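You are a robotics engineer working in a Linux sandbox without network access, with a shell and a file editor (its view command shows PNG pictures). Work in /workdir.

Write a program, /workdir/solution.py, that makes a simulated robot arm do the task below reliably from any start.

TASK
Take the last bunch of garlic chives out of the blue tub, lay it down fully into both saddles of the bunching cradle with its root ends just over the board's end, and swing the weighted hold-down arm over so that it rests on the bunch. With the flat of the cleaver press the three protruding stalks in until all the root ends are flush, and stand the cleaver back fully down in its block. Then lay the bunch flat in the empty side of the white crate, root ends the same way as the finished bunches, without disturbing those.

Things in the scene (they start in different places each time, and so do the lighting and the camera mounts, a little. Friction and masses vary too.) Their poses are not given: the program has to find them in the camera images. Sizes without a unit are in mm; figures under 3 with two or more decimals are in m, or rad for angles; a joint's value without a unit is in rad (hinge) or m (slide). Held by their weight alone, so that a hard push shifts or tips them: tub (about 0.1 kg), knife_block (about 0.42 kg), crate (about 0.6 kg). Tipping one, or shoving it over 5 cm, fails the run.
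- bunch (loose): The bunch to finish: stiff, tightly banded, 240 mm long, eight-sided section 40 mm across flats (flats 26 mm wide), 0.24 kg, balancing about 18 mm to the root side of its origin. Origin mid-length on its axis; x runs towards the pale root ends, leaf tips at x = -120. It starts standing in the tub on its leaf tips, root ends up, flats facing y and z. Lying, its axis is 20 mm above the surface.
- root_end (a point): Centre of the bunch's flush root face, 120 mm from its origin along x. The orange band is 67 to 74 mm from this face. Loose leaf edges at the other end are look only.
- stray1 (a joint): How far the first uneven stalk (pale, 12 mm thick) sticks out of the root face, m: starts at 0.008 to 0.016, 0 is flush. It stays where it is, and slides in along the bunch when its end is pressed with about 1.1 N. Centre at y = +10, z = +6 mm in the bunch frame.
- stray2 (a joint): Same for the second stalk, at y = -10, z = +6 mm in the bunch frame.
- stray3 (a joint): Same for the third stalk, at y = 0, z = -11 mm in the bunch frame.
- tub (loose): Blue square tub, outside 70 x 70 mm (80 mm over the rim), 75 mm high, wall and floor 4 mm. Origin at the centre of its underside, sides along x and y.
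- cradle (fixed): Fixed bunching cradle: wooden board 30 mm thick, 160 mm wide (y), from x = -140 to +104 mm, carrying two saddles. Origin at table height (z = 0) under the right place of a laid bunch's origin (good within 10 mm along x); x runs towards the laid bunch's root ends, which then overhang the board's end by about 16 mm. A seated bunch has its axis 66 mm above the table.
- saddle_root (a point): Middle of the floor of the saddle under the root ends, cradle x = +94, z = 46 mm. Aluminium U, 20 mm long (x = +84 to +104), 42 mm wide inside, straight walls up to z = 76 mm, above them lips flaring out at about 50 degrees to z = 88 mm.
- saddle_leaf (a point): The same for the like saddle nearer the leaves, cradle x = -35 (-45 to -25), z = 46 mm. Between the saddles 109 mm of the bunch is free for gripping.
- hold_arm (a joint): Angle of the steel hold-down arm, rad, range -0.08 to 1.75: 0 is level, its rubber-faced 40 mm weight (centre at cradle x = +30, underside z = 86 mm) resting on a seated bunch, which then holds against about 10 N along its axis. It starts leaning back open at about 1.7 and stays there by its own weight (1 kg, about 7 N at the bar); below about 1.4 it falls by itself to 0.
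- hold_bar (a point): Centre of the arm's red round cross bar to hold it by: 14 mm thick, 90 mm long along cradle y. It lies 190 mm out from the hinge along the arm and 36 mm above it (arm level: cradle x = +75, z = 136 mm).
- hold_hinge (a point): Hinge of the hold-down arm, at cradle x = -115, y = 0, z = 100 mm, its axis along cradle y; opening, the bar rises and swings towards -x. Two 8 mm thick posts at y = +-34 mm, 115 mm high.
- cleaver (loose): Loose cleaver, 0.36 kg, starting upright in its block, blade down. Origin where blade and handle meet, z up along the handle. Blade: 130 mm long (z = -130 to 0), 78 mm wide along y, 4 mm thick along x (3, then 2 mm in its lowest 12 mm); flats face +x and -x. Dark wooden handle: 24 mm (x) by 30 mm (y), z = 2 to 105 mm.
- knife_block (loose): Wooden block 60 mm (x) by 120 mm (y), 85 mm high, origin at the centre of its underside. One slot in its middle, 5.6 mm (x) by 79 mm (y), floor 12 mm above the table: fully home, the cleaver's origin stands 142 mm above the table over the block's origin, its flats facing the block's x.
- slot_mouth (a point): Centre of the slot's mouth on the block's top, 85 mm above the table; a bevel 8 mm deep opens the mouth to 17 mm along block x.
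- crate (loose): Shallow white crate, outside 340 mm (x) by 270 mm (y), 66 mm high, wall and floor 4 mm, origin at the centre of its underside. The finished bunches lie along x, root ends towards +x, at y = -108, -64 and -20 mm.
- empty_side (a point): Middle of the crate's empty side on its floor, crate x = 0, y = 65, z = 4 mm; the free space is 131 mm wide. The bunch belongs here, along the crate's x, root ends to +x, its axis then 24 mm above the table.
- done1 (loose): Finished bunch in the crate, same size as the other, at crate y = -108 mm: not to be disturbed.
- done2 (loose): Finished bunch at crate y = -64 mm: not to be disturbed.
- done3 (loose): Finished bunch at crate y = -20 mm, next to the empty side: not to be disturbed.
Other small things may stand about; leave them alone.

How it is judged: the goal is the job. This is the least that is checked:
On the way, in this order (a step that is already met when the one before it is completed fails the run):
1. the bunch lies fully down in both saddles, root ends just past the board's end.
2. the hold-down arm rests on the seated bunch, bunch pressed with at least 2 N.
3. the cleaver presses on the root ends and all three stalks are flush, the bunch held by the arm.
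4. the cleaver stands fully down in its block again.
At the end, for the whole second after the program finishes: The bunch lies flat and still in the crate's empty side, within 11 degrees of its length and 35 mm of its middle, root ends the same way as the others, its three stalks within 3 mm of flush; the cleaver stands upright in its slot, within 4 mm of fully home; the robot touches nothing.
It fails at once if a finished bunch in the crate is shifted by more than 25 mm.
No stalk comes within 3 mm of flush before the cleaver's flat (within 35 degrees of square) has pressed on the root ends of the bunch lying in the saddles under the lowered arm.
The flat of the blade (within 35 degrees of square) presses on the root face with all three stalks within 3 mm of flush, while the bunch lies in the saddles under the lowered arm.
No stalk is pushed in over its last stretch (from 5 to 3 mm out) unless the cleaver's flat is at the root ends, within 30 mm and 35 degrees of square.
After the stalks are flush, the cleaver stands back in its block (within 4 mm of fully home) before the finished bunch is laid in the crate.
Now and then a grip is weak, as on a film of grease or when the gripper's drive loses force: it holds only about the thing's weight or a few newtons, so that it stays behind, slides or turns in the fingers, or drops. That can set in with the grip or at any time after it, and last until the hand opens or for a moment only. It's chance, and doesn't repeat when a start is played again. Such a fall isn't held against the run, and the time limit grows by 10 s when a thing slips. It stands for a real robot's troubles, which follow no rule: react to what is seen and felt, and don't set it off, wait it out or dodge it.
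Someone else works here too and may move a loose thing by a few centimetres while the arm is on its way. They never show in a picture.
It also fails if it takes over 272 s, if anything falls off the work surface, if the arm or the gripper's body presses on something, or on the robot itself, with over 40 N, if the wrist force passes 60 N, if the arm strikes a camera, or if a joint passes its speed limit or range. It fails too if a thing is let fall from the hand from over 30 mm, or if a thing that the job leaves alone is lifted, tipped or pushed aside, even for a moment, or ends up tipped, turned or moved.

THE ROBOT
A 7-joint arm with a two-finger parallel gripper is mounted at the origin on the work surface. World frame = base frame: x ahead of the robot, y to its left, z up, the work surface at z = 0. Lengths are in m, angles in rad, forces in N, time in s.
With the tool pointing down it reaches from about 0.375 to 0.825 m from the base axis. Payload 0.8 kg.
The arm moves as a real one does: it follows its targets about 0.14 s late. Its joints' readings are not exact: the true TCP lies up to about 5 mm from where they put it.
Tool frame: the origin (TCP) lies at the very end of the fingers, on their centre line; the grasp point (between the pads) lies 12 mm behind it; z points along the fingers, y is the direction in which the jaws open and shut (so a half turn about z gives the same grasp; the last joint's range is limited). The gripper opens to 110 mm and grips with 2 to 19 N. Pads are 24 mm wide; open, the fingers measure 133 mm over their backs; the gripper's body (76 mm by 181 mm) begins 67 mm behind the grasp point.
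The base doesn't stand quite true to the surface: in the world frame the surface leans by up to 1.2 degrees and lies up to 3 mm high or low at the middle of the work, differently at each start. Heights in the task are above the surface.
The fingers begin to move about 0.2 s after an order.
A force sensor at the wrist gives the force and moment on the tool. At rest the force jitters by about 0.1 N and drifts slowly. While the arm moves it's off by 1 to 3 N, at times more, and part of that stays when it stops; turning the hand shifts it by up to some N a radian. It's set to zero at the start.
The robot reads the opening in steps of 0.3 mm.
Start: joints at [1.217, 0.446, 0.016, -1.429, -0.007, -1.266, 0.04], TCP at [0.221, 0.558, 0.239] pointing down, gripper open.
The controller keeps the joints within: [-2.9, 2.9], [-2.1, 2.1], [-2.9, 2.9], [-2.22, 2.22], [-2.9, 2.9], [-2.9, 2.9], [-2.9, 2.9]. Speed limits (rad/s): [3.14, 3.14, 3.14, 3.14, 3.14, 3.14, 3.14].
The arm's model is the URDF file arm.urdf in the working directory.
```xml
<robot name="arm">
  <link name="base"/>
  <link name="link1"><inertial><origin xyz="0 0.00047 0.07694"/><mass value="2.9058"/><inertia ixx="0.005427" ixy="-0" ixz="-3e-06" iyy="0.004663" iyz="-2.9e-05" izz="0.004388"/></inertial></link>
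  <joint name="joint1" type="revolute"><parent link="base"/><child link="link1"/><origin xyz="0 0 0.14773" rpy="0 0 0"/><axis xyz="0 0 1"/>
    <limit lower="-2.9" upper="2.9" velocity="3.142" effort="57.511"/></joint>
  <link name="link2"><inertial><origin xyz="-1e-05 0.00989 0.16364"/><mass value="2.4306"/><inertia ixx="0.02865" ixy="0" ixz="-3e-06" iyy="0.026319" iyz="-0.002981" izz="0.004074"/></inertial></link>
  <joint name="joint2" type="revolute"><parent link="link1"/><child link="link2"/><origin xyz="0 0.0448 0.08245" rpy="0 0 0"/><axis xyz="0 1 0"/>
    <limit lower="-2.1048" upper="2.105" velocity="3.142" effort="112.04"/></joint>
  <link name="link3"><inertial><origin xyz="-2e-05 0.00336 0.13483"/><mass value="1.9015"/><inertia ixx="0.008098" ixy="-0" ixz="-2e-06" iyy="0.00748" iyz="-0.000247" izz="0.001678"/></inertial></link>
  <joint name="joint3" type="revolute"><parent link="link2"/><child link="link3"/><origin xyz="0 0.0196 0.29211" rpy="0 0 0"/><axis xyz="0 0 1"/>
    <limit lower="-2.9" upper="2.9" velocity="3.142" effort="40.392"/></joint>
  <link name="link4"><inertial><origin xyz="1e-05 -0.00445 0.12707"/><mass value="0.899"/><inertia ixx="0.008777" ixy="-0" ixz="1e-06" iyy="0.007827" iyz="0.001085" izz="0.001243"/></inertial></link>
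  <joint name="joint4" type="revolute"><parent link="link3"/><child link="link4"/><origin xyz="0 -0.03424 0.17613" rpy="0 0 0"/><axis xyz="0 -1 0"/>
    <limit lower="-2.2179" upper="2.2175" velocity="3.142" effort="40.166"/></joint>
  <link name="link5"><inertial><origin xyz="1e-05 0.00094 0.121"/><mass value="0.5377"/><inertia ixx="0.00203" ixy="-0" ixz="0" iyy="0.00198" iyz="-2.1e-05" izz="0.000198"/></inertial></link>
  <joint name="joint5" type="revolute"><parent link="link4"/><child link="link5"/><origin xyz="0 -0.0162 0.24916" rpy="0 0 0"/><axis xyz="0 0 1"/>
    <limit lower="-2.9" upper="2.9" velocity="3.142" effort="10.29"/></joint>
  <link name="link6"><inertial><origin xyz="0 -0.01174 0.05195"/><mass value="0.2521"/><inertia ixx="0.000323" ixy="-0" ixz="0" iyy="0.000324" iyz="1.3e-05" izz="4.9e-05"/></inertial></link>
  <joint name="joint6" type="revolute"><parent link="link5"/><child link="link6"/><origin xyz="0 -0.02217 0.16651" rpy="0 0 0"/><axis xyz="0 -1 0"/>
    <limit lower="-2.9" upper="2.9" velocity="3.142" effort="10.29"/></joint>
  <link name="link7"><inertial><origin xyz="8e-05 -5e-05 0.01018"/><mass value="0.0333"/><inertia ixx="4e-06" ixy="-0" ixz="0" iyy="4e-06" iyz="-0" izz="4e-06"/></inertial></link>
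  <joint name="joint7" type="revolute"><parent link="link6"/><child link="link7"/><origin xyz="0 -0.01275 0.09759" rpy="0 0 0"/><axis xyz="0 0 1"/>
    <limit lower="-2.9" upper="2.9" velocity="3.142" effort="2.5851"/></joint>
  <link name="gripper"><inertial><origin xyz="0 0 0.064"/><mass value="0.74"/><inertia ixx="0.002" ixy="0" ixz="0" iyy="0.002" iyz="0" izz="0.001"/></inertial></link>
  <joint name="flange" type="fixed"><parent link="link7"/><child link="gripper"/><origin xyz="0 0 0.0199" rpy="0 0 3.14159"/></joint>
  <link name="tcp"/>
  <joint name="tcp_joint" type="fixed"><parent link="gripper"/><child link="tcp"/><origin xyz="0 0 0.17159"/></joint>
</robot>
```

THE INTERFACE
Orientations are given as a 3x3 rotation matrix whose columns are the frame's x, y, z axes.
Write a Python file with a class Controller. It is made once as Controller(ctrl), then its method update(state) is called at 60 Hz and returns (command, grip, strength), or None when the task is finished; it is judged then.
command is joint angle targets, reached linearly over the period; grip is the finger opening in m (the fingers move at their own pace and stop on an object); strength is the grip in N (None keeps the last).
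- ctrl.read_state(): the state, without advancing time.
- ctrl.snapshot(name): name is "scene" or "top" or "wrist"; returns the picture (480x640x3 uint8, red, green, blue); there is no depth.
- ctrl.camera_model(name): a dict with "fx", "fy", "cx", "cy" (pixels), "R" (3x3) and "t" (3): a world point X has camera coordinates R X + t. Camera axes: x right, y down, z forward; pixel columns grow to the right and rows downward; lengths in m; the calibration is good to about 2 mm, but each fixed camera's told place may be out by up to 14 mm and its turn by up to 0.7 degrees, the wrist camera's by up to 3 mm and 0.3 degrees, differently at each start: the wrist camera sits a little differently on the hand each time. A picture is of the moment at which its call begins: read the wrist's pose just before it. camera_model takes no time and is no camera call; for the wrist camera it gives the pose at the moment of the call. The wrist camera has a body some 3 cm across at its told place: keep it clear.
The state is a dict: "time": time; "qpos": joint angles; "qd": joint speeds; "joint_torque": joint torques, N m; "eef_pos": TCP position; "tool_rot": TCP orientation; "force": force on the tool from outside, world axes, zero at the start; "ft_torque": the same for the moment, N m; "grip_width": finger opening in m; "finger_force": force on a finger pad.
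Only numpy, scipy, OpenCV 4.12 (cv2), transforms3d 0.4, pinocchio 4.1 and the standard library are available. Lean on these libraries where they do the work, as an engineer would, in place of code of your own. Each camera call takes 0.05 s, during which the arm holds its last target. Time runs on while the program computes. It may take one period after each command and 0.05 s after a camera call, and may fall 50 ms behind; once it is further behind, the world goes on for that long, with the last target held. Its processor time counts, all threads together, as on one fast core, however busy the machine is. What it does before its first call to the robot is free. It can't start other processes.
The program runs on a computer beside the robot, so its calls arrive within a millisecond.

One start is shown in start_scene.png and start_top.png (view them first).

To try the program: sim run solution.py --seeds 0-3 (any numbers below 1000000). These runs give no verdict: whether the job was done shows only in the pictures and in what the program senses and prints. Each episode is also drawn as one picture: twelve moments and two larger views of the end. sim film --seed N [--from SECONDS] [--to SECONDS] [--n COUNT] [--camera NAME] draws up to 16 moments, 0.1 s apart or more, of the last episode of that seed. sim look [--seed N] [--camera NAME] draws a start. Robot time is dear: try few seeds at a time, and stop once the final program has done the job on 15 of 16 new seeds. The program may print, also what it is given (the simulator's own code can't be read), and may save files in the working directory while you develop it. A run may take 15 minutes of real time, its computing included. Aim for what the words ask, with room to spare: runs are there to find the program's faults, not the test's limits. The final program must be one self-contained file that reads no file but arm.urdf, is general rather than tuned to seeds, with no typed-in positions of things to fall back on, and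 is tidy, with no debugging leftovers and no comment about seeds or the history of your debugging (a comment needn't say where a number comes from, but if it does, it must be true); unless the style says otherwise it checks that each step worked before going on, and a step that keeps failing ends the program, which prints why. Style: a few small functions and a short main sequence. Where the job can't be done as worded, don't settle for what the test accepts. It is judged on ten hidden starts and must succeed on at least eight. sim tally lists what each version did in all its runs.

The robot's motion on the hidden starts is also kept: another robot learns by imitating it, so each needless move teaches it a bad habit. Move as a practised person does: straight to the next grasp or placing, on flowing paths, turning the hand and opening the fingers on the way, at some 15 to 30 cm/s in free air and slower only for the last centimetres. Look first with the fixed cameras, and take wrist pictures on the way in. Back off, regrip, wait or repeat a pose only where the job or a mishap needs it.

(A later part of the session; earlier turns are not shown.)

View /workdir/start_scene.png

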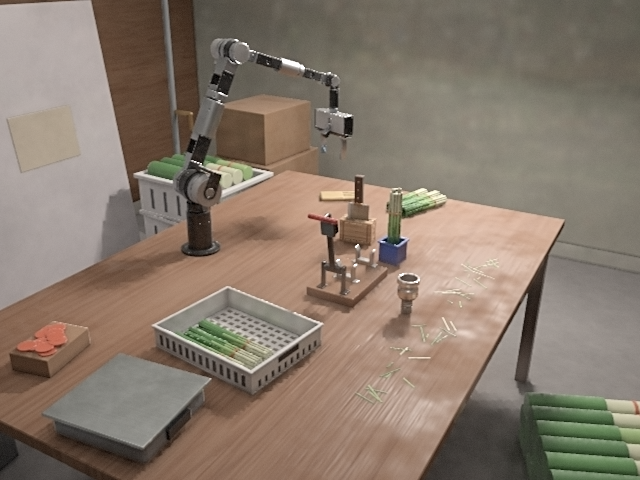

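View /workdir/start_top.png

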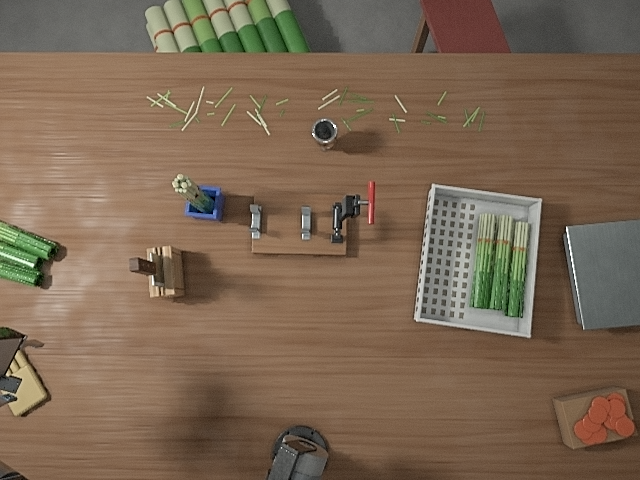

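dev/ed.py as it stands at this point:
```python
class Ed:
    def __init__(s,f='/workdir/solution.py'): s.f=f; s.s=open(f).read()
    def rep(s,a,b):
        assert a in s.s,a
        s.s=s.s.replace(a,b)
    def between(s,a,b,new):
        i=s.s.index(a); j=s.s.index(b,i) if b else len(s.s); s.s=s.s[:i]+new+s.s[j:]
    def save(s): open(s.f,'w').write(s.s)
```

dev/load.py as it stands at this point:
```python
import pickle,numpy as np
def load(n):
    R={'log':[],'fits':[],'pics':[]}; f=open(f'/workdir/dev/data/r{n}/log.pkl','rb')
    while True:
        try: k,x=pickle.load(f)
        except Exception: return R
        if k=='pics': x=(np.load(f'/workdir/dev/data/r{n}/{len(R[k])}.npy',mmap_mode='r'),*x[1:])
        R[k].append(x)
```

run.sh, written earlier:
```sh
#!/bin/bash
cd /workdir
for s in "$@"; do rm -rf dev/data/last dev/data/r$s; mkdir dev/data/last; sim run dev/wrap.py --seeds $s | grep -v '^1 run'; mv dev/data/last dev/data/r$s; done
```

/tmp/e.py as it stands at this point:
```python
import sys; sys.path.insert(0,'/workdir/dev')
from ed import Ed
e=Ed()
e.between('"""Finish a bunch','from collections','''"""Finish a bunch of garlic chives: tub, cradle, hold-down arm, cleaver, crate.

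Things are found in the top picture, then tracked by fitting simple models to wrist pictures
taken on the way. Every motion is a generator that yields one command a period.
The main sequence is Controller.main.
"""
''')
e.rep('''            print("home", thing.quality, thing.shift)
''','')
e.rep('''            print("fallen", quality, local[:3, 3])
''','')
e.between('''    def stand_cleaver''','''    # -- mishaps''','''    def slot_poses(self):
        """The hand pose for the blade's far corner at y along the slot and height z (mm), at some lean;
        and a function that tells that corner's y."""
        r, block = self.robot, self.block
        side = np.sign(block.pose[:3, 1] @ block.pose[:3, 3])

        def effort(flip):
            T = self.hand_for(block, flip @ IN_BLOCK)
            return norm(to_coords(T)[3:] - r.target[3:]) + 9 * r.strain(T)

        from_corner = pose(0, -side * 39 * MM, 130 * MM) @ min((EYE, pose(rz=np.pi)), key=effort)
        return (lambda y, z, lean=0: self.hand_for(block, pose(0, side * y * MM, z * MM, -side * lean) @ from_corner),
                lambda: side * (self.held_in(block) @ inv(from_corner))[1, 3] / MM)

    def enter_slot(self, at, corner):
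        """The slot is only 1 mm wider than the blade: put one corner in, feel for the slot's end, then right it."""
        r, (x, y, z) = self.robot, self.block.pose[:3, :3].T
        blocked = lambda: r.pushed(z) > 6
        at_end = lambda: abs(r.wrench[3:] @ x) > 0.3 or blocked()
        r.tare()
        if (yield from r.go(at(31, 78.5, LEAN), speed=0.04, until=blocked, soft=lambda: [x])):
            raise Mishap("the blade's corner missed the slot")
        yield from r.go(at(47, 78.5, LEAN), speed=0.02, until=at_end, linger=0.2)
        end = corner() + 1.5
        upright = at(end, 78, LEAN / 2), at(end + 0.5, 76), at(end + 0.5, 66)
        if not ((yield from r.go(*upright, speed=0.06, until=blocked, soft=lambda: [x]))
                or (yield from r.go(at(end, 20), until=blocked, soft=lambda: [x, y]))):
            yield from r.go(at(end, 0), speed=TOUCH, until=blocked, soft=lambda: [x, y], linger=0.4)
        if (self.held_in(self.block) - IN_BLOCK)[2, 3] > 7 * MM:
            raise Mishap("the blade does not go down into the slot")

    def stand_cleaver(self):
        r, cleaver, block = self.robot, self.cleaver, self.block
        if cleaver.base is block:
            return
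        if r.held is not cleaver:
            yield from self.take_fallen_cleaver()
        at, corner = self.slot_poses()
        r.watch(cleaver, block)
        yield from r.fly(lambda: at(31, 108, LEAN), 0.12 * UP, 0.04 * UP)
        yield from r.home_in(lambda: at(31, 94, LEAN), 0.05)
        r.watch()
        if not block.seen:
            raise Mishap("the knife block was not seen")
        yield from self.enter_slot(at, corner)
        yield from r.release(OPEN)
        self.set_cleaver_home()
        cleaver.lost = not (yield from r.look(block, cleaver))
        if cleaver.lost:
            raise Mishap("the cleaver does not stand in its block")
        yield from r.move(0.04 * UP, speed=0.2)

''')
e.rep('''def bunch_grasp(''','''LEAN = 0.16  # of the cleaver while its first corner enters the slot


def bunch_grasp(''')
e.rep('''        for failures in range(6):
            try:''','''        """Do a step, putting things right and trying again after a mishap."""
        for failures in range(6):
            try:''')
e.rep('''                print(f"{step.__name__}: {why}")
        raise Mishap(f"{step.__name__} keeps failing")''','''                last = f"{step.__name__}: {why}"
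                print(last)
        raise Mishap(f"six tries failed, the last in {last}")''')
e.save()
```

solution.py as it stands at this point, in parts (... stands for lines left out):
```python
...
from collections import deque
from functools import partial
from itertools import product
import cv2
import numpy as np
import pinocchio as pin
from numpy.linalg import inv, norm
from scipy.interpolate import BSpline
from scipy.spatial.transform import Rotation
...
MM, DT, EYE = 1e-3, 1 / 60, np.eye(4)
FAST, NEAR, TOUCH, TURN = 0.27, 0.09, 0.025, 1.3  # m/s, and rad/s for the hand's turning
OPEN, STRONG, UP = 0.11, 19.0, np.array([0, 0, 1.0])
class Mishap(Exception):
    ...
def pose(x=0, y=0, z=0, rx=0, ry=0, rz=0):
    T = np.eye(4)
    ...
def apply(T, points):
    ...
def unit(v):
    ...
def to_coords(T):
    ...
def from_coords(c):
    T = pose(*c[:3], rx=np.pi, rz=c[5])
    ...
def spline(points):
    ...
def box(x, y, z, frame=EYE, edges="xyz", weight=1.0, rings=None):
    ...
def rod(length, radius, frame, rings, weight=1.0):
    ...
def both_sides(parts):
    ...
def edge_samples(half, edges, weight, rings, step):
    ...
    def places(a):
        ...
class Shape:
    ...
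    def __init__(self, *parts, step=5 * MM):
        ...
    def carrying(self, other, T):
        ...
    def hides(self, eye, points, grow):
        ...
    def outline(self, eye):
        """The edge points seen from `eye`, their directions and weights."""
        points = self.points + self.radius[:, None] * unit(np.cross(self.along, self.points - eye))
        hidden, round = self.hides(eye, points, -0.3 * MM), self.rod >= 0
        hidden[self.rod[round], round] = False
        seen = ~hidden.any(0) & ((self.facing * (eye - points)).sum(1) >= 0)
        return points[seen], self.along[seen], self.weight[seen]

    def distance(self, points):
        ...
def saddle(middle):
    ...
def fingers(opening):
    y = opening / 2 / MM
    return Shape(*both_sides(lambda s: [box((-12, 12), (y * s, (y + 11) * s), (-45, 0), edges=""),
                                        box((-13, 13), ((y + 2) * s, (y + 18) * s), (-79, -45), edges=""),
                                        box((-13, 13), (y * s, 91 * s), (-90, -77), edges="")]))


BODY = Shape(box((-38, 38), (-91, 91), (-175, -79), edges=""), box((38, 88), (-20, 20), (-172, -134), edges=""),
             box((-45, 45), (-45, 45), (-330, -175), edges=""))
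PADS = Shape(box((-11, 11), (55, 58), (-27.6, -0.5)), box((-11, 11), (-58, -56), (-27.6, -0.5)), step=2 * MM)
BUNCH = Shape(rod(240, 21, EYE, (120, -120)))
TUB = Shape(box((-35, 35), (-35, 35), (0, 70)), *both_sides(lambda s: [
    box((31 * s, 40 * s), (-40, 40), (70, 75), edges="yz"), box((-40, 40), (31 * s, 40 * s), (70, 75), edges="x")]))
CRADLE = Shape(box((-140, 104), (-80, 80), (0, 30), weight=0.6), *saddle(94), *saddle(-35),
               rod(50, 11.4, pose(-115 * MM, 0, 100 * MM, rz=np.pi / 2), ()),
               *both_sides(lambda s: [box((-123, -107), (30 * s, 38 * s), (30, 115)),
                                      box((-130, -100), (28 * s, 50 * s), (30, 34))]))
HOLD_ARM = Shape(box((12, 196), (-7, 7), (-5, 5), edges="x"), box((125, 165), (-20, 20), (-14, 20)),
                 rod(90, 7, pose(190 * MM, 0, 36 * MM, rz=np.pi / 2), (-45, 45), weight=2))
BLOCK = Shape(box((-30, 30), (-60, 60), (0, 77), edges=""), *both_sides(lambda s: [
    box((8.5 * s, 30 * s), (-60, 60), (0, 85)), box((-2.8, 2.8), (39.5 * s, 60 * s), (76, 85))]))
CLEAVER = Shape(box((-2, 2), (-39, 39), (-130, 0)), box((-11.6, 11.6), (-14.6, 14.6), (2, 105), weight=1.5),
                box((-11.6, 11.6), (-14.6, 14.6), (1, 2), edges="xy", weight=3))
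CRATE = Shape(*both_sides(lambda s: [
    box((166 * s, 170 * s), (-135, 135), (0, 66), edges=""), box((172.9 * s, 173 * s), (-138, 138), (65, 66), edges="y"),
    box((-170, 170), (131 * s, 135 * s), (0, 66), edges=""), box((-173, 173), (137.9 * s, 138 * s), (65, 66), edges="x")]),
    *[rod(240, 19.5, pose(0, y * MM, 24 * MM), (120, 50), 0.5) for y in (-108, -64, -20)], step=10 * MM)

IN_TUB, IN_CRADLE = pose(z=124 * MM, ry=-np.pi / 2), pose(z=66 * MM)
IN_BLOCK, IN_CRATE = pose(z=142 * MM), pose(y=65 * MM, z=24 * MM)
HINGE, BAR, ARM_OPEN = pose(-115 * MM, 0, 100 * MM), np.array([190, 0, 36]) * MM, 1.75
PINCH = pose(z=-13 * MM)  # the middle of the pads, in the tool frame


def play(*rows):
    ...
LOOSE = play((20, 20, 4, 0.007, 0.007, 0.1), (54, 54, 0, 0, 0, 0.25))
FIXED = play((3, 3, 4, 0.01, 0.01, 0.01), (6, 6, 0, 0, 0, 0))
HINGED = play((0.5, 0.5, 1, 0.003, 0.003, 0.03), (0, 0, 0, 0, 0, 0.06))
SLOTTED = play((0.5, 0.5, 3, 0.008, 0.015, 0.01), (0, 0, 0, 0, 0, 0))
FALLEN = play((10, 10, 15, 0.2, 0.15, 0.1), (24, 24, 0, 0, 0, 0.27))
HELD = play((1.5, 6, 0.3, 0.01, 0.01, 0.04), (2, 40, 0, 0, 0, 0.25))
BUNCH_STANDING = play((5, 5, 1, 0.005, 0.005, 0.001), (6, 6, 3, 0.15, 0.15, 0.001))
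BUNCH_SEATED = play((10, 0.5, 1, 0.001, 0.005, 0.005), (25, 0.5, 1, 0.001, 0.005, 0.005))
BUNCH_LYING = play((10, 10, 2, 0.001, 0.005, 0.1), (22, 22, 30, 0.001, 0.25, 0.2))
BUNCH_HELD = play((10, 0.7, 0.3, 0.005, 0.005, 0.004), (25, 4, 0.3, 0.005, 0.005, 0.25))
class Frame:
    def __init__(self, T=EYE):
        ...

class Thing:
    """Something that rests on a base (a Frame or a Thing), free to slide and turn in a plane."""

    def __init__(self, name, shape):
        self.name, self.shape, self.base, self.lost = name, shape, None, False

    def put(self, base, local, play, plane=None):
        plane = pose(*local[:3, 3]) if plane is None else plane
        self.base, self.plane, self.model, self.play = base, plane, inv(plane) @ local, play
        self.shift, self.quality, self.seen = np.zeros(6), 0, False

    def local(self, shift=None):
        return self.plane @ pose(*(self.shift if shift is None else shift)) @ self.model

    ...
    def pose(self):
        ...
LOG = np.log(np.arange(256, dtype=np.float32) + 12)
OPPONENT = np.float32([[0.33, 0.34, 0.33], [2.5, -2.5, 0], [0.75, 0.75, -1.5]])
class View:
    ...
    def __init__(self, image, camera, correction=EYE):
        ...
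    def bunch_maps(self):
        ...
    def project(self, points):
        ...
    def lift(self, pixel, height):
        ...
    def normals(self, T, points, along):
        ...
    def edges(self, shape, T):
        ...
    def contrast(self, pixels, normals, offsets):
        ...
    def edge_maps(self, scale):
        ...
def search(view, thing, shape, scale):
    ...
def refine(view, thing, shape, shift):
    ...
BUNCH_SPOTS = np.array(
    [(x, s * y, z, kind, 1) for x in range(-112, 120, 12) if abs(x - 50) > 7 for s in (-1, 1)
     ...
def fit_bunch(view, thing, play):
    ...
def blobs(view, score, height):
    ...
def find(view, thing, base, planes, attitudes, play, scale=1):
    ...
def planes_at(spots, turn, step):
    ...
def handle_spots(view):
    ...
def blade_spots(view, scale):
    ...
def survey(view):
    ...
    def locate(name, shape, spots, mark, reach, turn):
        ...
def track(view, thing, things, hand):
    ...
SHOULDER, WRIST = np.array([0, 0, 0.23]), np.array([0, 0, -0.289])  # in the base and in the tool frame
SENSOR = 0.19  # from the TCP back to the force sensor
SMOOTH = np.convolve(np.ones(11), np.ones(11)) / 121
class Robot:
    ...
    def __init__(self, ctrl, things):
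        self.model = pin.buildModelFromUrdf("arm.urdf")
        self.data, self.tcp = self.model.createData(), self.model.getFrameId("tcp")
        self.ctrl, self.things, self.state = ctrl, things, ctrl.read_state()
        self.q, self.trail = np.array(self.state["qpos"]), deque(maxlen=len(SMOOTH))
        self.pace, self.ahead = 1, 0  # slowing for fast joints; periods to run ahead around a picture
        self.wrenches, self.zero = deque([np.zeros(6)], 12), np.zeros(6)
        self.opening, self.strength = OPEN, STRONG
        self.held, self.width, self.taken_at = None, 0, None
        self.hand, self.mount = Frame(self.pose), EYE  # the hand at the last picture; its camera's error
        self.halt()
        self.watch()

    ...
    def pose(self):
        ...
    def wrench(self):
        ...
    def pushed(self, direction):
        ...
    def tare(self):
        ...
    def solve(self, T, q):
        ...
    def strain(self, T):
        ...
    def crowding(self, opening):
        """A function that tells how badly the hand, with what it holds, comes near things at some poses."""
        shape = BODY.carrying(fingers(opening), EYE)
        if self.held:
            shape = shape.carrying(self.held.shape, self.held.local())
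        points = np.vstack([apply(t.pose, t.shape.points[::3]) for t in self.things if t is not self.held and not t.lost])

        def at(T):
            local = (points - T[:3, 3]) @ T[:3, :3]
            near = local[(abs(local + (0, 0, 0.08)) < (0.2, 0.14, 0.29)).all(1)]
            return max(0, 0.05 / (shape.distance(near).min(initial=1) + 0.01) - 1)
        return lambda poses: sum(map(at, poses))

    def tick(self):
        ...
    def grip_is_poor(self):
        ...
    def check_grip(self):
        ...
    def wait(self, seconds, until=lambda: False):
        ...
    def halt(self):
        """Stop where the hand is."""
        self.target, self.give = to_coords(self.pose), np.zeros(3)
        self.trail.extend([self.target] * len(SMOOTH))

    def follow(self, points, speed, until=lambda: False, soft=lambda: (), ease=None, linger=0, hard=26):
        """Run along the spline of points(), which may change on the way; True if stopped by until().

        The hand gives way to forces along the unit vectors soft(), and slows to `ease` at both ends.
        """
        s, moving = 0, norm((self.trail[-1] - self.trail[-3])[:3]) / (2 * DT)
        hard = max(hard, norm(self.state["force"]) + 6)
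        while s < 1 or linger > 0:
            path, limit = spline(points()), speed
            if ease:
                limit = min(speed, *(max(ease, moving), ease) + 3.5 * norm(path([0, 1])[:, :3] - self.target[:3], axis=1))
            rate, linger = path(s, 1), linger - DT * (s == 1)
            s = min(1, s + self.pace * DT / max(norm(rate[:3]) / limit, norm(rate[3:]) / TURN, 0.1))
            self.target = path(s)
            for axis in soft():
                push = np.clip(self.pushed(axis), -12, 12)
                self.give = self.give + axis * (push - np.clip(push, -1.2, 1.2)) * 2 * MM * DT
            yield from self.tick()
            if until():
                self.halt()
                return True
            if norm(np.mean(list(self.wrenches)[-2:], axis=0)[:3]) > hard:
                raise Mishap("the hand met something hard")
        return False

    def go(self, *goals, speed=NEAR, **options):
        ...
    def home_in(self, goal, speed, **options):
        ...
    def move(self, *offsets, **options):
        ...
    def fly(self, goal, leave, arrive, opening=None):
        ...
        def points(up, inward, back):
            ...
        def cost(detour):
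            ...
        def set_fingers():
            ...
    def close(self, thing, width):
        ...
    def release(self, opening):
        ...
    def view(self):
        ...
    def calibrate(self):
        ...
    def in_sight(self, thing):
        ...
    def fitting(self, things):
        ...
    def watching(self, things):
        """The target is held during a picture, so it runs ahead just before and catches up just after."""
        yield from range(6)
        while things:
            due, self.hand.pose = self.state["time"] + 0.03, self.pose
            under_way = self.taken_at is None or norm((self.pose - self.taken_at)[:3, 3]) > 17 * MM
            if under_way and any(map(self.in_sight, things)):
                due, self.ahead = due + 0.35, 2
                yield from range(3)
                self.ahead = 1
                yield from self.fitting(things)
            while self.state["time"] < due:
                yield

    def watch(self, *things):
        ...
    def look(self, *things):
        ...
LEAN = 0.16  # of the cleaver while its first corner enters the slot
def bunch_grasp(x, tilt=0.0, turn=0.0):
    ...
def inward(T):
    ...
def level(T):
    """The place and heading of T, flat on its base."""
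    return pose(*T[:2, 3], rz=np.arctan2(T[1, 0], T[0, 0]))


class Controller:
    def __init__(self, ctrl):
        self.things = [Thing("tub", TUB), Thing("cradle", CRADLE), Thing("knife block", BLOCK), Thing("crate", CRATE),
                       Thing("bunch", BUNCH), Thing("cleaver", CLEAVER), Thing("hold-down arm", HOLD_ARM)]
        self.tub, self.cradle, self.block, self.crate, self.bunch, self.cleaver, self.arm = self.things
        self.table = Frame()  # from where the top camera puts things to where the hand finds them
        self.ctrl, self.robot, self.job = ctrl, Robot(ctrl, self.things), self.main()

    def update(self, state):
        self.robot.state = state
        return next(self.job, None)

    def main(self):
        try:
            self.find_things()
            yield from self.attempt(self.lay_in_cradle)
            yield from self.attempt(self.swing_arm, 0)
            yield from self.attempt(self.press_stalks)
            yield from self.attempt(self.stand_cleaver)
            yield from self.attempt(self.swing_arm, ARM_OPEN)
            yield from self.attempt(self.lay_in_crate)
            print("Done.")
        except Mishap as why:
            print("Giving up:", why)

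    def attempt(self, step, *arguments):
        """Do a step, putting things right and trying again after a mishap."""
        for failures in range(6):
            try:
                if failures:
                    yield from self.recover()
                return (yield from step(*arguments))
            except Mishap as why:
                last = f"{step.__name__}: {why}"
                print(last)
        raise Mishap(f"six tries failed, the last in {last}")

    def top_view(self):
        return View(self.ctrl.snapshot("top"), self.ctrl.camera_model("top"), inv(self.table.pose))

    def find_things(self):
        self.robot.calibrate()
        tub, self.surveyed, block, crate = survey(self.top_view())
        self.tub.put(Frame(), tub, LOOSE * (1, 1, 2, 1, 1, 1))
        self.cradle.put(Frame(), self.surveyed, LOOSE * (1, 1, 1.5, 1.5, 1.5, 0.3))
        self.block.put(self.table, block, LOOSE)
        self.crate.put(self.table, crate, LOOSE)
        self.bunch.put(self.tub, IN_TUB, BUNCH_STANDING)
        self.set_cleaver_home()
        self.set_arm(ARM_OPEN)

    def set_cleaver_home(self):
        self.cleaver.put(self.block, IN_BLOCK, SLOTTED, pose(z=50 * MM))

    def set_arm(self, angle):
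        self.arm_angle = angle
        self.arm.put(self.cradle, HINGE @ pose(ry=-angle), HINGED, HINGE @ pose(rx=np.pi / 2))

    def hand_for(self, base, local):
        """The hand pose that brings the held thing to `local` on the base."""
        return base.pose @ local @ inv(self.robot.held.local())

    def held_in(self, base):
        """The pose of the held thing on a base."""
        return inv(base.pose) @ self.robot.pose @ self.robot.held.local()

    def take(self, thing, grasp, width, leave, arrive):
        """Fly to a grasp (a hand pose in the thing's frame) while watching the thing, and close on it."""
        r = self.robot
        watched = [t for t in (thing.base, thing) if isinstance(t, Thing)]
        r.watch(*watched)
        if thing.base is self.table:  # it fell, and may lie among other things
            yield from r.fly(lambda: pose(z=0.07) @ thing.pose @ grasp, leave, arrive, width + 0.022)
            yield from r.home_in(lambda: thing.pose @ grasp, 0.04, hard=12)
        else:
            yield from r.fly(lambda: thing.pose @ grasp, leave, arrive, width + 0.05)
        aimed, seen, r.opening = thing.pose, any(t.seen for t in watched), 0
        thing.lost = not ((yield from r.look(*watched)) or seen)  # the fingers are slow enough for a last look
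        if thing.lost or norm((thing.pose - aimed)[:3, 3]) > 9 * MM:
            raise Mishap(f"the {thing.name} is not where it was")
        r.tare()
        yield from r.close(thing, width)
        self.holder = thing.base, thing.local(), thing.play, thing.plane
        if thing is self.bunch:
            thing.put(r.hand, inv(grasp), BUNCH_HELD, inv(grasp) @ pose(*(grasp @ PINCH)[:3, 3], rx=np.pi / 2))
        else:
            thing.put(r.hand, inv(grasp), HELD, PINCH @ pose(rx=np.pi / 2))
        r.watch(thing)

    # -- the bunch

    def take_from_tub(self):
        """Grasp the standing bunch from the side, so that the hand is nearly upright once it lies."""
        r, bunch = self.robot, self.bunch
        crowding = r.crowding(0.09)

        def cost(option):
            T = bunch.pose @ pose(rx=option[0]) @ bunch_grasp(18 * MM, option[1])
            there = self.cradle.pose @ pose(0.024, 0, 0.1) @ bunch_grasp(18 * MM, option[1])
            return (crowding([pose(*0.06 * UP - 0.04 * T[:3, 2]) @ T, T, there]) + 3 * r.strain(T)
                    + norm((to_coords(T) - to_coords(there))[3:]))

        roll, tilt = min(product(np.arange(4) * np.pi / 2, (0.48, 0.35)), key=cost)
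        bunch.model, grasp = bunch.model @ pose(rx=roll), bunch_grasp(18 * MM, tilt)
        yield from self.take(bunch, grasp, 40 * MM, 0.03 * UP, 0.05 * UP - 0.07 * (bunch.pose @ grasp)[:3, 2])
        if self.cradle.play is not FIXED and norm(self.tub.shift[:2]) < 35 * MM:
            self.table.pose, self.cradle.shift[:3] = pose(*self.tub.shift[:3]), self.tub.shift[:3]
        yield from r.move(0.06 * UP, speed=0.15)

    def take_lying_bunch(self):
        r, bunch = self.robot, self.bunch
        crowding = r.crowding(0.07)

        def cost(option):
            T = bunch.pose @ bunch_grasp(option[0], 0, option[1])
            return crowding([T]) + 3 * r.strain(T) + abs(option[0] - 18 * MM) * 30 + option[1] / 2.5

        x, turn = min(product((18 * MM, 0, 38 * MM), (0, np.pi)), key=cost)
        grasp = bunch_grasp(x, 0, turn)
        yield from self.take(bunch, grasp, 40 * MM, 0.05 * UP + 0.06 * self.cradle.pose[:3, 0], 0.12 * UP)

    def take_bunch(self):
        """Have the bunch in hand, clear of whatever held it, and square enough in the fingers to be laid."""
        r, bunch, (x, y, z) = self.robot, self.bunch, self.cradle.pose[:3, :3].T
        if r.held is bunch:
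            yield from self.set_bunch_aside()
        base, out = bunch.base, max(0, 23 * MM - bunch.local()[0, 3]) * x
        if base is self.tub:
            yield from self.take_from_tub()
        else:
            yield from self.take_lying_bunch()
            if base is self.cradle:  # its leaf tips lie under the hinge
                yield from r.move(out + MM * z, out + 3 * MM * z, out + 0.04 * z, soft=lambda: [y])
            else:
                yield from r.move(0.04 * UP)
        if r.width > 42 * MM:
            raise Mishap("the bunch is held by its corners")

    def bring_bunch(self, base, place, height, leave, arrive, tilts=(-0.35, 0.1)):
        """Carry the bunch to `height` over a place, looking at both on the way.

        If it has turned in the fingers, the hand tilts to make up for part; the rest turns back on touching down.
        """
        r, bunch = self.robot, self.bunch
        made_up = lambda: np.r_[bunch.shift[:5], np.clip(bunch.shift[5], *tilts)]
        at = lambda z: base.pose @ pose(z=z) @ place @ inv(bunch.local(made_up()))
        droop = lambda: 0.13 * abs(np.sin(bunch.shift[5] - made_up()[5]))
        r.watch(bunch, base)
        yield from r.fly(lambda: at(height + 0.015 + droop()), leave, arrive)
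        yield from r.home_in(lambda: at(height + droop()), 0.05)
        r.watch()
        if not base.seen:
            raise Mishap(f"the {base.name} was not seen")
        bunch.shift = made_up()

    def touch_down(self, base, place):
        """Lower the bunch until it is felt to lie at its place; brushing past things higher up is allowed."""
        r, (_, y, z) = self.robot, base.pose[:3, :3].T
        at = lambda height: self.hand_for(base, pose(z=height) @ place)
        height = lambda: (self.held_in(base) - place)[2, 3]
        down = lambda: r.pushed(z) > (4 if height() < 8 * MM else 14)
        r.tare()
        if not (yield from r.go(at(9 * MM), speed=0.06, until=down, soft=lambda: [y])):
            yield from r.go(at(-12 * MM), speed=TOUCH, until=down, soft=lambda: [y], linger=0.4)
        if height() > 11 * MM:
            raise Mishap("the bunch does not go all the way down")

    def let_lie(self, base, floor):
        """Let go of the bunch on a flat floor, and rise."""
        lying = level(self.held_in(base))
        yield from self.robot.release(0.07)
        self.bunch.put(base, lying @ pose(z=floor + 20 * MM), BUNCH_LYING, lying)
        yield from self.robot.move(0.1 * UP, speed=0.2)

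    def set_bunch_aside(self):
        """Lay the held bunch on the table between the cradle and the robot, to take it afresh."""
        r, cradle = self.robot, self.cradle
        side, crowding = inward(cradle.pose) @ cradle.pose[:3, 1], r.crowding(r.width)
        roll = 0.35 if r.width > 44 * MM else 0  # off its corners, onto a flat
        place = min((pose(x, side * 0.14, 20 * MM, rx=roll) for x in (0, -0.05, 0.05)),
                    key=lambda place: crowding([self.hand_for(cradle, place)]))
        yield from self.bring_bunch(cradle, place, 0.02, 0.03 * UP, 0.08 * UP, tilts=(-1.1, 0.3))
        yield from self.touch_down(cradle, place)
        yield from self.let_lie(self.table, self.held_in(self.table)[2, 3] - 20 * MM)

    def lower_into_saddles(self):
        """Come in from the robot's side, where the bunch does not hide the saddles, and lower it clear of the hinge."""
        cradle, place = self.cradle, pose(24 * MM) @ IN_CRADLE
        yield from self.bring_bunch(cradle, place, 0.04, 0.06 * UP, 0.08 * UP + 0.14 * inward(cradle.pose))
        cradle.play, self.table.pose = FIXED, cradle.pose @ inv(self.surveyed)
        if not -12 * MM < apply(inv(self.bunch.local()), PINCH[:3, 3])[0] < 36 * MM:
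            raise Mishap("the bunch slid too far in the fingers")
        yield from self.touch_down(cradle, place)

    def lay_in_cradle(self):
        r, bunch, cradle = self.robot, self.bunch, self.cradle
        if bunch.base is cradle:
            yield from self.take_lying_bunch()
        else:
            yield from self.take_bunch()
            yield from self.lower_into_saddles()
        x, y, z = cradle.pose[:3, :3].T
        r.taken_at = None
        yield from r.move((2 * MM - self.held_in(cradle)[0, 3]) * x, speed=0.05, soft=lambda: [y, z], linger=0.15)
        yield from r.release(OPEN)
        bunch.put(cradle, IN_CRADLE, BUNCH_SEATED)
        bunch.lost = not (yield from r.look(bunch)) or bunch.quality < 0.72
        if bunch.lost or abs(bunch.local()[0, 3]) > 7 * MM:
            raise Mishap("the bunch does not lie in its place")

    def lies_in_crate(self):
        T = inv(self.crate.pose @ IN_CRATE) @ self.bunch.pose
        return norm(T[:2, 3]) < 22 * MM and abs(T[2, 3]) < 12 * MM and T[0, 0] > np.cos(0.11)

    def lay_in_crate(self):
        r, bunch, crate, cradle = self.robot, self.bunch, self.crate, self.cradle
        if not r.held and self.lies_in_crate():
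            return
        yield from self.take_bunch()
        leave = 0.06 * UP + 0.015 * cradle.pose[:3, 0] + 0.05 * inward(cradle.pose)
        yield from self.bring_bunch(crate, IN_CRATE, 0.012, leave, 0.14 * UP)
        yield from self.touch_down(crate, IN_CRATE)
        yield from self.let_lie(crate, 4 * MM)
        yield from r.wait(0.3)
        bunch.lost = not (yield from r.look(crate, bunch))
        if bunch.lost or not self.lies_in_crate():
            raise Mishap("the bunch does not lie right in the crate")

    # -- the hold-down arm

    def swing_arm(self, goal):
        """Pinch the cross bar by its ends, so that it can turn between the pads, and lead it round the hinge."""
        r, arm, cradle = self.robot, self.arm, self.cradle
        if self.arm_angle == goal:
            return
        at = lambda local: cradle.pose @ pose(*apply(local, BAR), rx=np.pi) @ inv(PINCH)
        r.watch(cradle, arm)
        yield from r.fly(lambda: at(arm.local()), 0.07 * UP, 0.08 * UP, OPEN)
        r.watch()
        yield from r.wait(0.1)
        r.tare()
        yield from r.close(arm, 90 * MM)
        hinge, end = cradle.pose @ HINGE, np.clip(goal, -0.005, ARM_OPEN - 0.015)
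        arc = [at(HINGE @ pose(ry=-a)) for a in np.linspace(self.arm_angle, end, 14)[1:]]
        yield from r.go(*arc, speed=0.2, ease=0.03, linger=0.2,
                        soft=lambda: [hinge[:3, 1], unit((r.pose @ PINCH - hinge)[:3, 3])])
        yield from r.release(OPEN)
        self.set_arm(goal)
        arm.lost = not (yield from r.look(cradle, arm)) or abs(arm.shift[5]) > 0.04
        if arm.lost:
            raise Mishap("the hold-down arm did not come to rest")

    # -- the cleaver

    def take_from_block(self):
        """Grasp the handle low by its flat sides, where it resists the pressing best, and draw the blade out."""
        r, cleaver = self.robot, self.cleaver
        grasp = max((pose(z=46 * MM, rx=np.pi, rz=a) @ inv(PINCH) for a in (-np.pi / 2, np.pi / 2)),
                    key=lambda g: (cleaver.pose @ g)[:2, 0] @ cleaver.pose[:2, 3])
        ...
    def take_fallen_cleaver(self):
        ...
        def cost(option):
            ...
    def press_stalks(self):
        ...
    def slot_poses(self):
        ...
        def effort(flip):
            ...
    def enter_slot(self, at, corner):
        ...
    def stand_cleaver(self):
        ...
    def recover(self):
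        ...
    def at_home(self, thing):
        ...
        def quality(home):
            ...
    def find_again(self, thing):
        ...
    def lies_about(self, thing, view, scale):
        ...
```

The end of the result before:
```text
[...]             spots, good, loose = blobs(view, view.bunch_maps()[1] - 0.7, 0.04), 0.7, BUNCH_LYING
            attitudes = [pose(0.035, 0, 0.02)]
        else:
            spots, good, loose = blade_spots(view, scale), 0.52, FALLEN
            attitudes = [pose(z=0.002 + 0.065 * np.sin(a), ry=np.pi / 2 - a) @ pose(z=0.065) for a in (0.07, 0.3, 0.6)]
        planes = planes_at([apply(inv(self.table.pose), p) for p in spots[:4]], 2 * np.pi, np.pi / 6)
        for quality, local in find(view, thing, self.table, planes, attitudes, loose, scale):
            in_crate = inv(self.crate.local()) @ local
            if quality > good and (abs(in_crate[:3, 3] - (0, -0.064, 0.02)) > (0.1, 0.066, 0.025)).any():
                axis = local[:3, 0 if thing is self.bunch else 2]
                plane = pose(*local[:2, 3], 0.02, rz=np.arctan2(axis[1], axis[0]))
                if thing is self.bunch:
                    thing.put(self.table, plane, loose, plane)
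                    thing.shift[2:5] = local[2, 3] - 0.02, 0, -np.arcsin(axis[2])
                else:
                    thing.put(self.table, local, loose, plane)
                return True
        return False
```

```bash
cd /workdir && cat > /tmp/e.py <<'EOF'
import sys; sys.path.insert(0,'/workdir/dev')
from ed import Ed
e=Ed()
e.between("CRATE = Shape(","IN_TUB, IN_CRADLE",'''CRATE = Shape(*both_sides(lambda s: [box((166 * s, 170 * s), (-135, 135), (0, 66), edges=""),
                                     box((-170, 170), (131 * s, 135 * s), (0, 66), edges=""),
                                     box((172.9 * s, 173 * s), (-138, 138), (65, 66), edges="y"),
                                     box((-173, 173), (137.9 * s, 138 * s), (65, 66), edges="x")]),
              *[rod(240, 19.5, pose(0, y * MM, 24 * MM), (120, 50), 0.5) for y in (-108, -64, -20)], step=10 * MM)

''')
e.rep('''        points = np.vstack([apply(t.pose, t.shape.points[::3]) for t in self.things if t is not self.held and not t.lost])
''','''        others = [t for t in self.things if t is not self.held and not t.lost]
        points = np.vstack([apply(t.pose, t.shape.points[::3]) for t in others])
''')
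e.rep('''                limit = min(speed, *(max(ease, moving), ease) + 3.5 * norm(path([0, 1])[:, :3] - self.target[:3], axis=1))
''','''                gone, left = norm(path([0, 1])[:, :3] - self.target[:3], axis=1)
                limit = min(speed, max(ease, moving) + 3.5 * gone, ease + 3.5 * left)
''')
e.rep('''        hidden, round = self.hides(eye, points, -0.3 * MM), self.rod >= 0
        hidden[self.rod[round], round] = False''','''        hidden, on_rod = self.hides(eye, points, -0.3 * MM), self.rod >= 0
        hidden[self.rod[on_rod], on_rod] = False''')
e.rep('''        The hand gives way to forces along the unit vectors soft(), and slows to `ease` at both ends.
''','''        The hand gives way to forces along the unit vectors soft(), slows to `ease` at both ends,
        stays `linger` seconds at the end, and takes a force over `hard` for a mishap.
''')
e.between('''    def swing_arm(self, goal):''','''        at = lambda local: cradle.pose''','''    def lead_arm(self, goal):
        """Pinch the cross bar by its ends, so that it can turn between the pads, and lead it round the hinge."""
        r, arm, cradle = self.robot, self.arm, self.cradle
''')
e.between('''        self.set_arm(goal)
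        arm.lost''','''    # -- the cleaver''','''        self.set_arm(goal)

    def swing_arm(self, goal):
        arm = self.arm
        if self.arm_angle != goal:
            yield from self.lead_arm(goal)
            yield from self.robot.look(self.cradle, arm)
        arm.lost = not arm.seen or abs(arm.shift[5]) > 0.04
        if arm.lost:
            raise Mishap("the hold-down arm did not come to rest where it should")

''')
e.rep("norm(self.tub.shift[:2]) < 35 * MM:\n","norm(self.tub.shift[:2]) < 35 * MM:  # a first guess at the camera's error\n")
e.rep('''        self.tub.put(Frame(), tub, LOOSE * (1, 1, 2, 1, 1, 1))''','''        self.tub.put(Frame(), tub, LOOSE * (1, 1, 2, 1, 1, 1))''')
e.rep('''        self.held, self.width, self.taken_at = None, 0, None
''','''        self.held, self.width = None, 0
        self.taken_at = None  # the hand pose at the grasp, for as long as the thing can simply be put back
''')
e.rep('''    def put(self, base, local, play, plane=None):
''','''    def put(self, base, local, play, plane=None):
        """Take it to be at `local` on the base; pictures then give its shift from there, in the plane's frame."""
''')
e.save()
EOF
python3 /tmp/e.py; awk 'length>120{print FILENAME": "FNR": "length}' solution.py; cat > dev/t21.py <<'EOF'
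import sys; sys.path[:0]=['.','dev']
import solution as S; from solution import *; from load import load
np.set_printoptions(suppress=True,linewidth=220,precision=1)
rng=np.random.default_rng(0)
for s in map(int,sys.argv[1:]):
    R=load(s); fs=[f for f in R['fits'] if f['name']=='cradle']; early=[f for f in fs if f['t']<9 and [l for l in R['log'] if l['st']['time']<=f['t']][-1]['held']=='bunch']
    truth=[f for f in fs if f['t']>early[-1]['t']+1.5 and f['q']>.3][0]['pose']; V=[]
    for f in early:
        im,cam,ar,t=R['pics'][f['pic']]; v=View(im,cam,*ar); b=Shape(); b.into,b.half=f['blockers']; V.append((v,b))
    o=[]
    for k in range(8):
        a=k*np.pi/4; r=.04 if k%2 else .025; c=Thing('c',CRADLE); arm=Thing('a',HOLD_ARM)
        c.put(Frame(),pose(r*np.cos(a),r*np.sin(a))@level(truth)@pose(rz=rng.uniform(-.03,.03)),LOOSE*(1,1,1.5,1.5,1.5,.3)); arm.put(c,HINGE@pose(ry=-ARM_OPEN),HINGED)
        for v,b in V: list(track(v,c,[c,arm],b))
        o.append(norm((c.pose-truth)[:2,3])*1000*(1 if c.seen else -1))
    print(s,[round(float(f['q']),2) for f in early],np.array(o))
EOF
python3 dev/t21.py 0 1 2 3 5 6 8 9 10 11 12
```

```text
0 [-1.0, -1.0, -1.0, -1.0, 0.42, 0.44, 0.39, 0.35] [1.1 1.1 1.1 1.1 1.1 1.1 1.1 1.1]
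1 [-1.0, -1.0, 0.43, 0.41, 0.39] [0.5 0.5 0.5 1.4 0.5 0.5 0.5 0.5]
2 [-1.0, -1.0, 0.33, 0.45, 0.37] [0.9 0.9 1.  0.9 0.9 0.9 0.9 0.9]
3 [-1.0, -1.0, 0.39, 0.44, 0.35] [0.8 0.9 0.8 0.8 0.9 0.9 0.9 0.9]
5 [0.44, 0.48, 0.51, 0.54, 0.57, 0.52, 0.47, 0.33] [2.1 2.1 2.1 2.1 2.2 2.1 2.1 2.1]
6 [-1.0, -1.0, -1.0, -1.0, 0.4, 0.41, 0.41] [1.1 1.1 1.1 1.1 1.1 1.1 1.1 1.1]
8 [0.42, 0.42, 0.49, 0.58, 0.62, 0.55, 0.47, 0.42] [1.7 1.6 1.7 1.7 1.6 1.7 1.7 1.7]
9 [-1.0, -1.0, -1.0, -1.0, 0.23, 0.38, 0.32] [0.3 0.4 1.  0.4 0.3 0.3 0.3 0.3]
10 [-1.0, -1.0, -1.0, -1.0, 0.41, 0.45, 0.43, 0.33] [0.8 0.8 0.8 0.8 0.8 0.8 0.8 0.9]
11 [-1.0, -1.0, -1.0, -1.0, 0.17, 0.38, 0.26] [3.4 3.3 3.3 3.3 3.4 3.4 3.3 3.3]
12 [-1.0, -1.0, -1.0, -1.0, 0.38, 0.35, 0.32] [0.6 0.6 0.6 0.6 0.7 0.6 0.6 0.6]
```

```bash
cd /workdir && cat > /tmp/e.py <<'EOF'
import sys; sys.path.insert(0,'/workdir/dev')
from ed import Ed
e=Ed()
e.rep('''            if under_way and any(map(self.in_sight, things)):
                due, self.ahead = due + 0.35, 2
''','''            sighted = [thing for thing in things if under_way and self.in_sight(thing)]
            if sighted:
                due, self.ahead = due + (0.35 if all(thing.seen for thing in sighted) else 0.24), 2
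''')
e.save()
EOF
python3 /tmp/e.py; echo '{"faults":[[3,1.2,99,2,0],[6,1.6,99,2,1]]}' > dev/cfg.json; dev/run.sh 13
```

```text
seed 13: ran (36.51 s, 0.79 s of it while the program computed)
  peaks (forces smoothed over 0.04 s; joint_speed as a share of its limit): {'wrist_N': 11.45, 'joint_speed': 0.58}
  printed:
    [19.3] FAULT 3 2
    [20.1] press_stalks: the grip on the cleaver is too poor to press with
    [23.0] press_stalks: the blade does not go down into the slot
    [26.1] press_stalks: the blade does not go down into the slot
    [29.2] press_stalks: the blade does not go down into the slot
    [32.2] press_stalks: the blade does not go down into the slot
    [35.2] press_stalks: the blade does not go down into the slot
    [35.2] Giving up: six tries failed, the last in press_stalks: the blade does not go down into the slot
seed 13 drawn, picture: /workdir/pics/film_48_13.png
```

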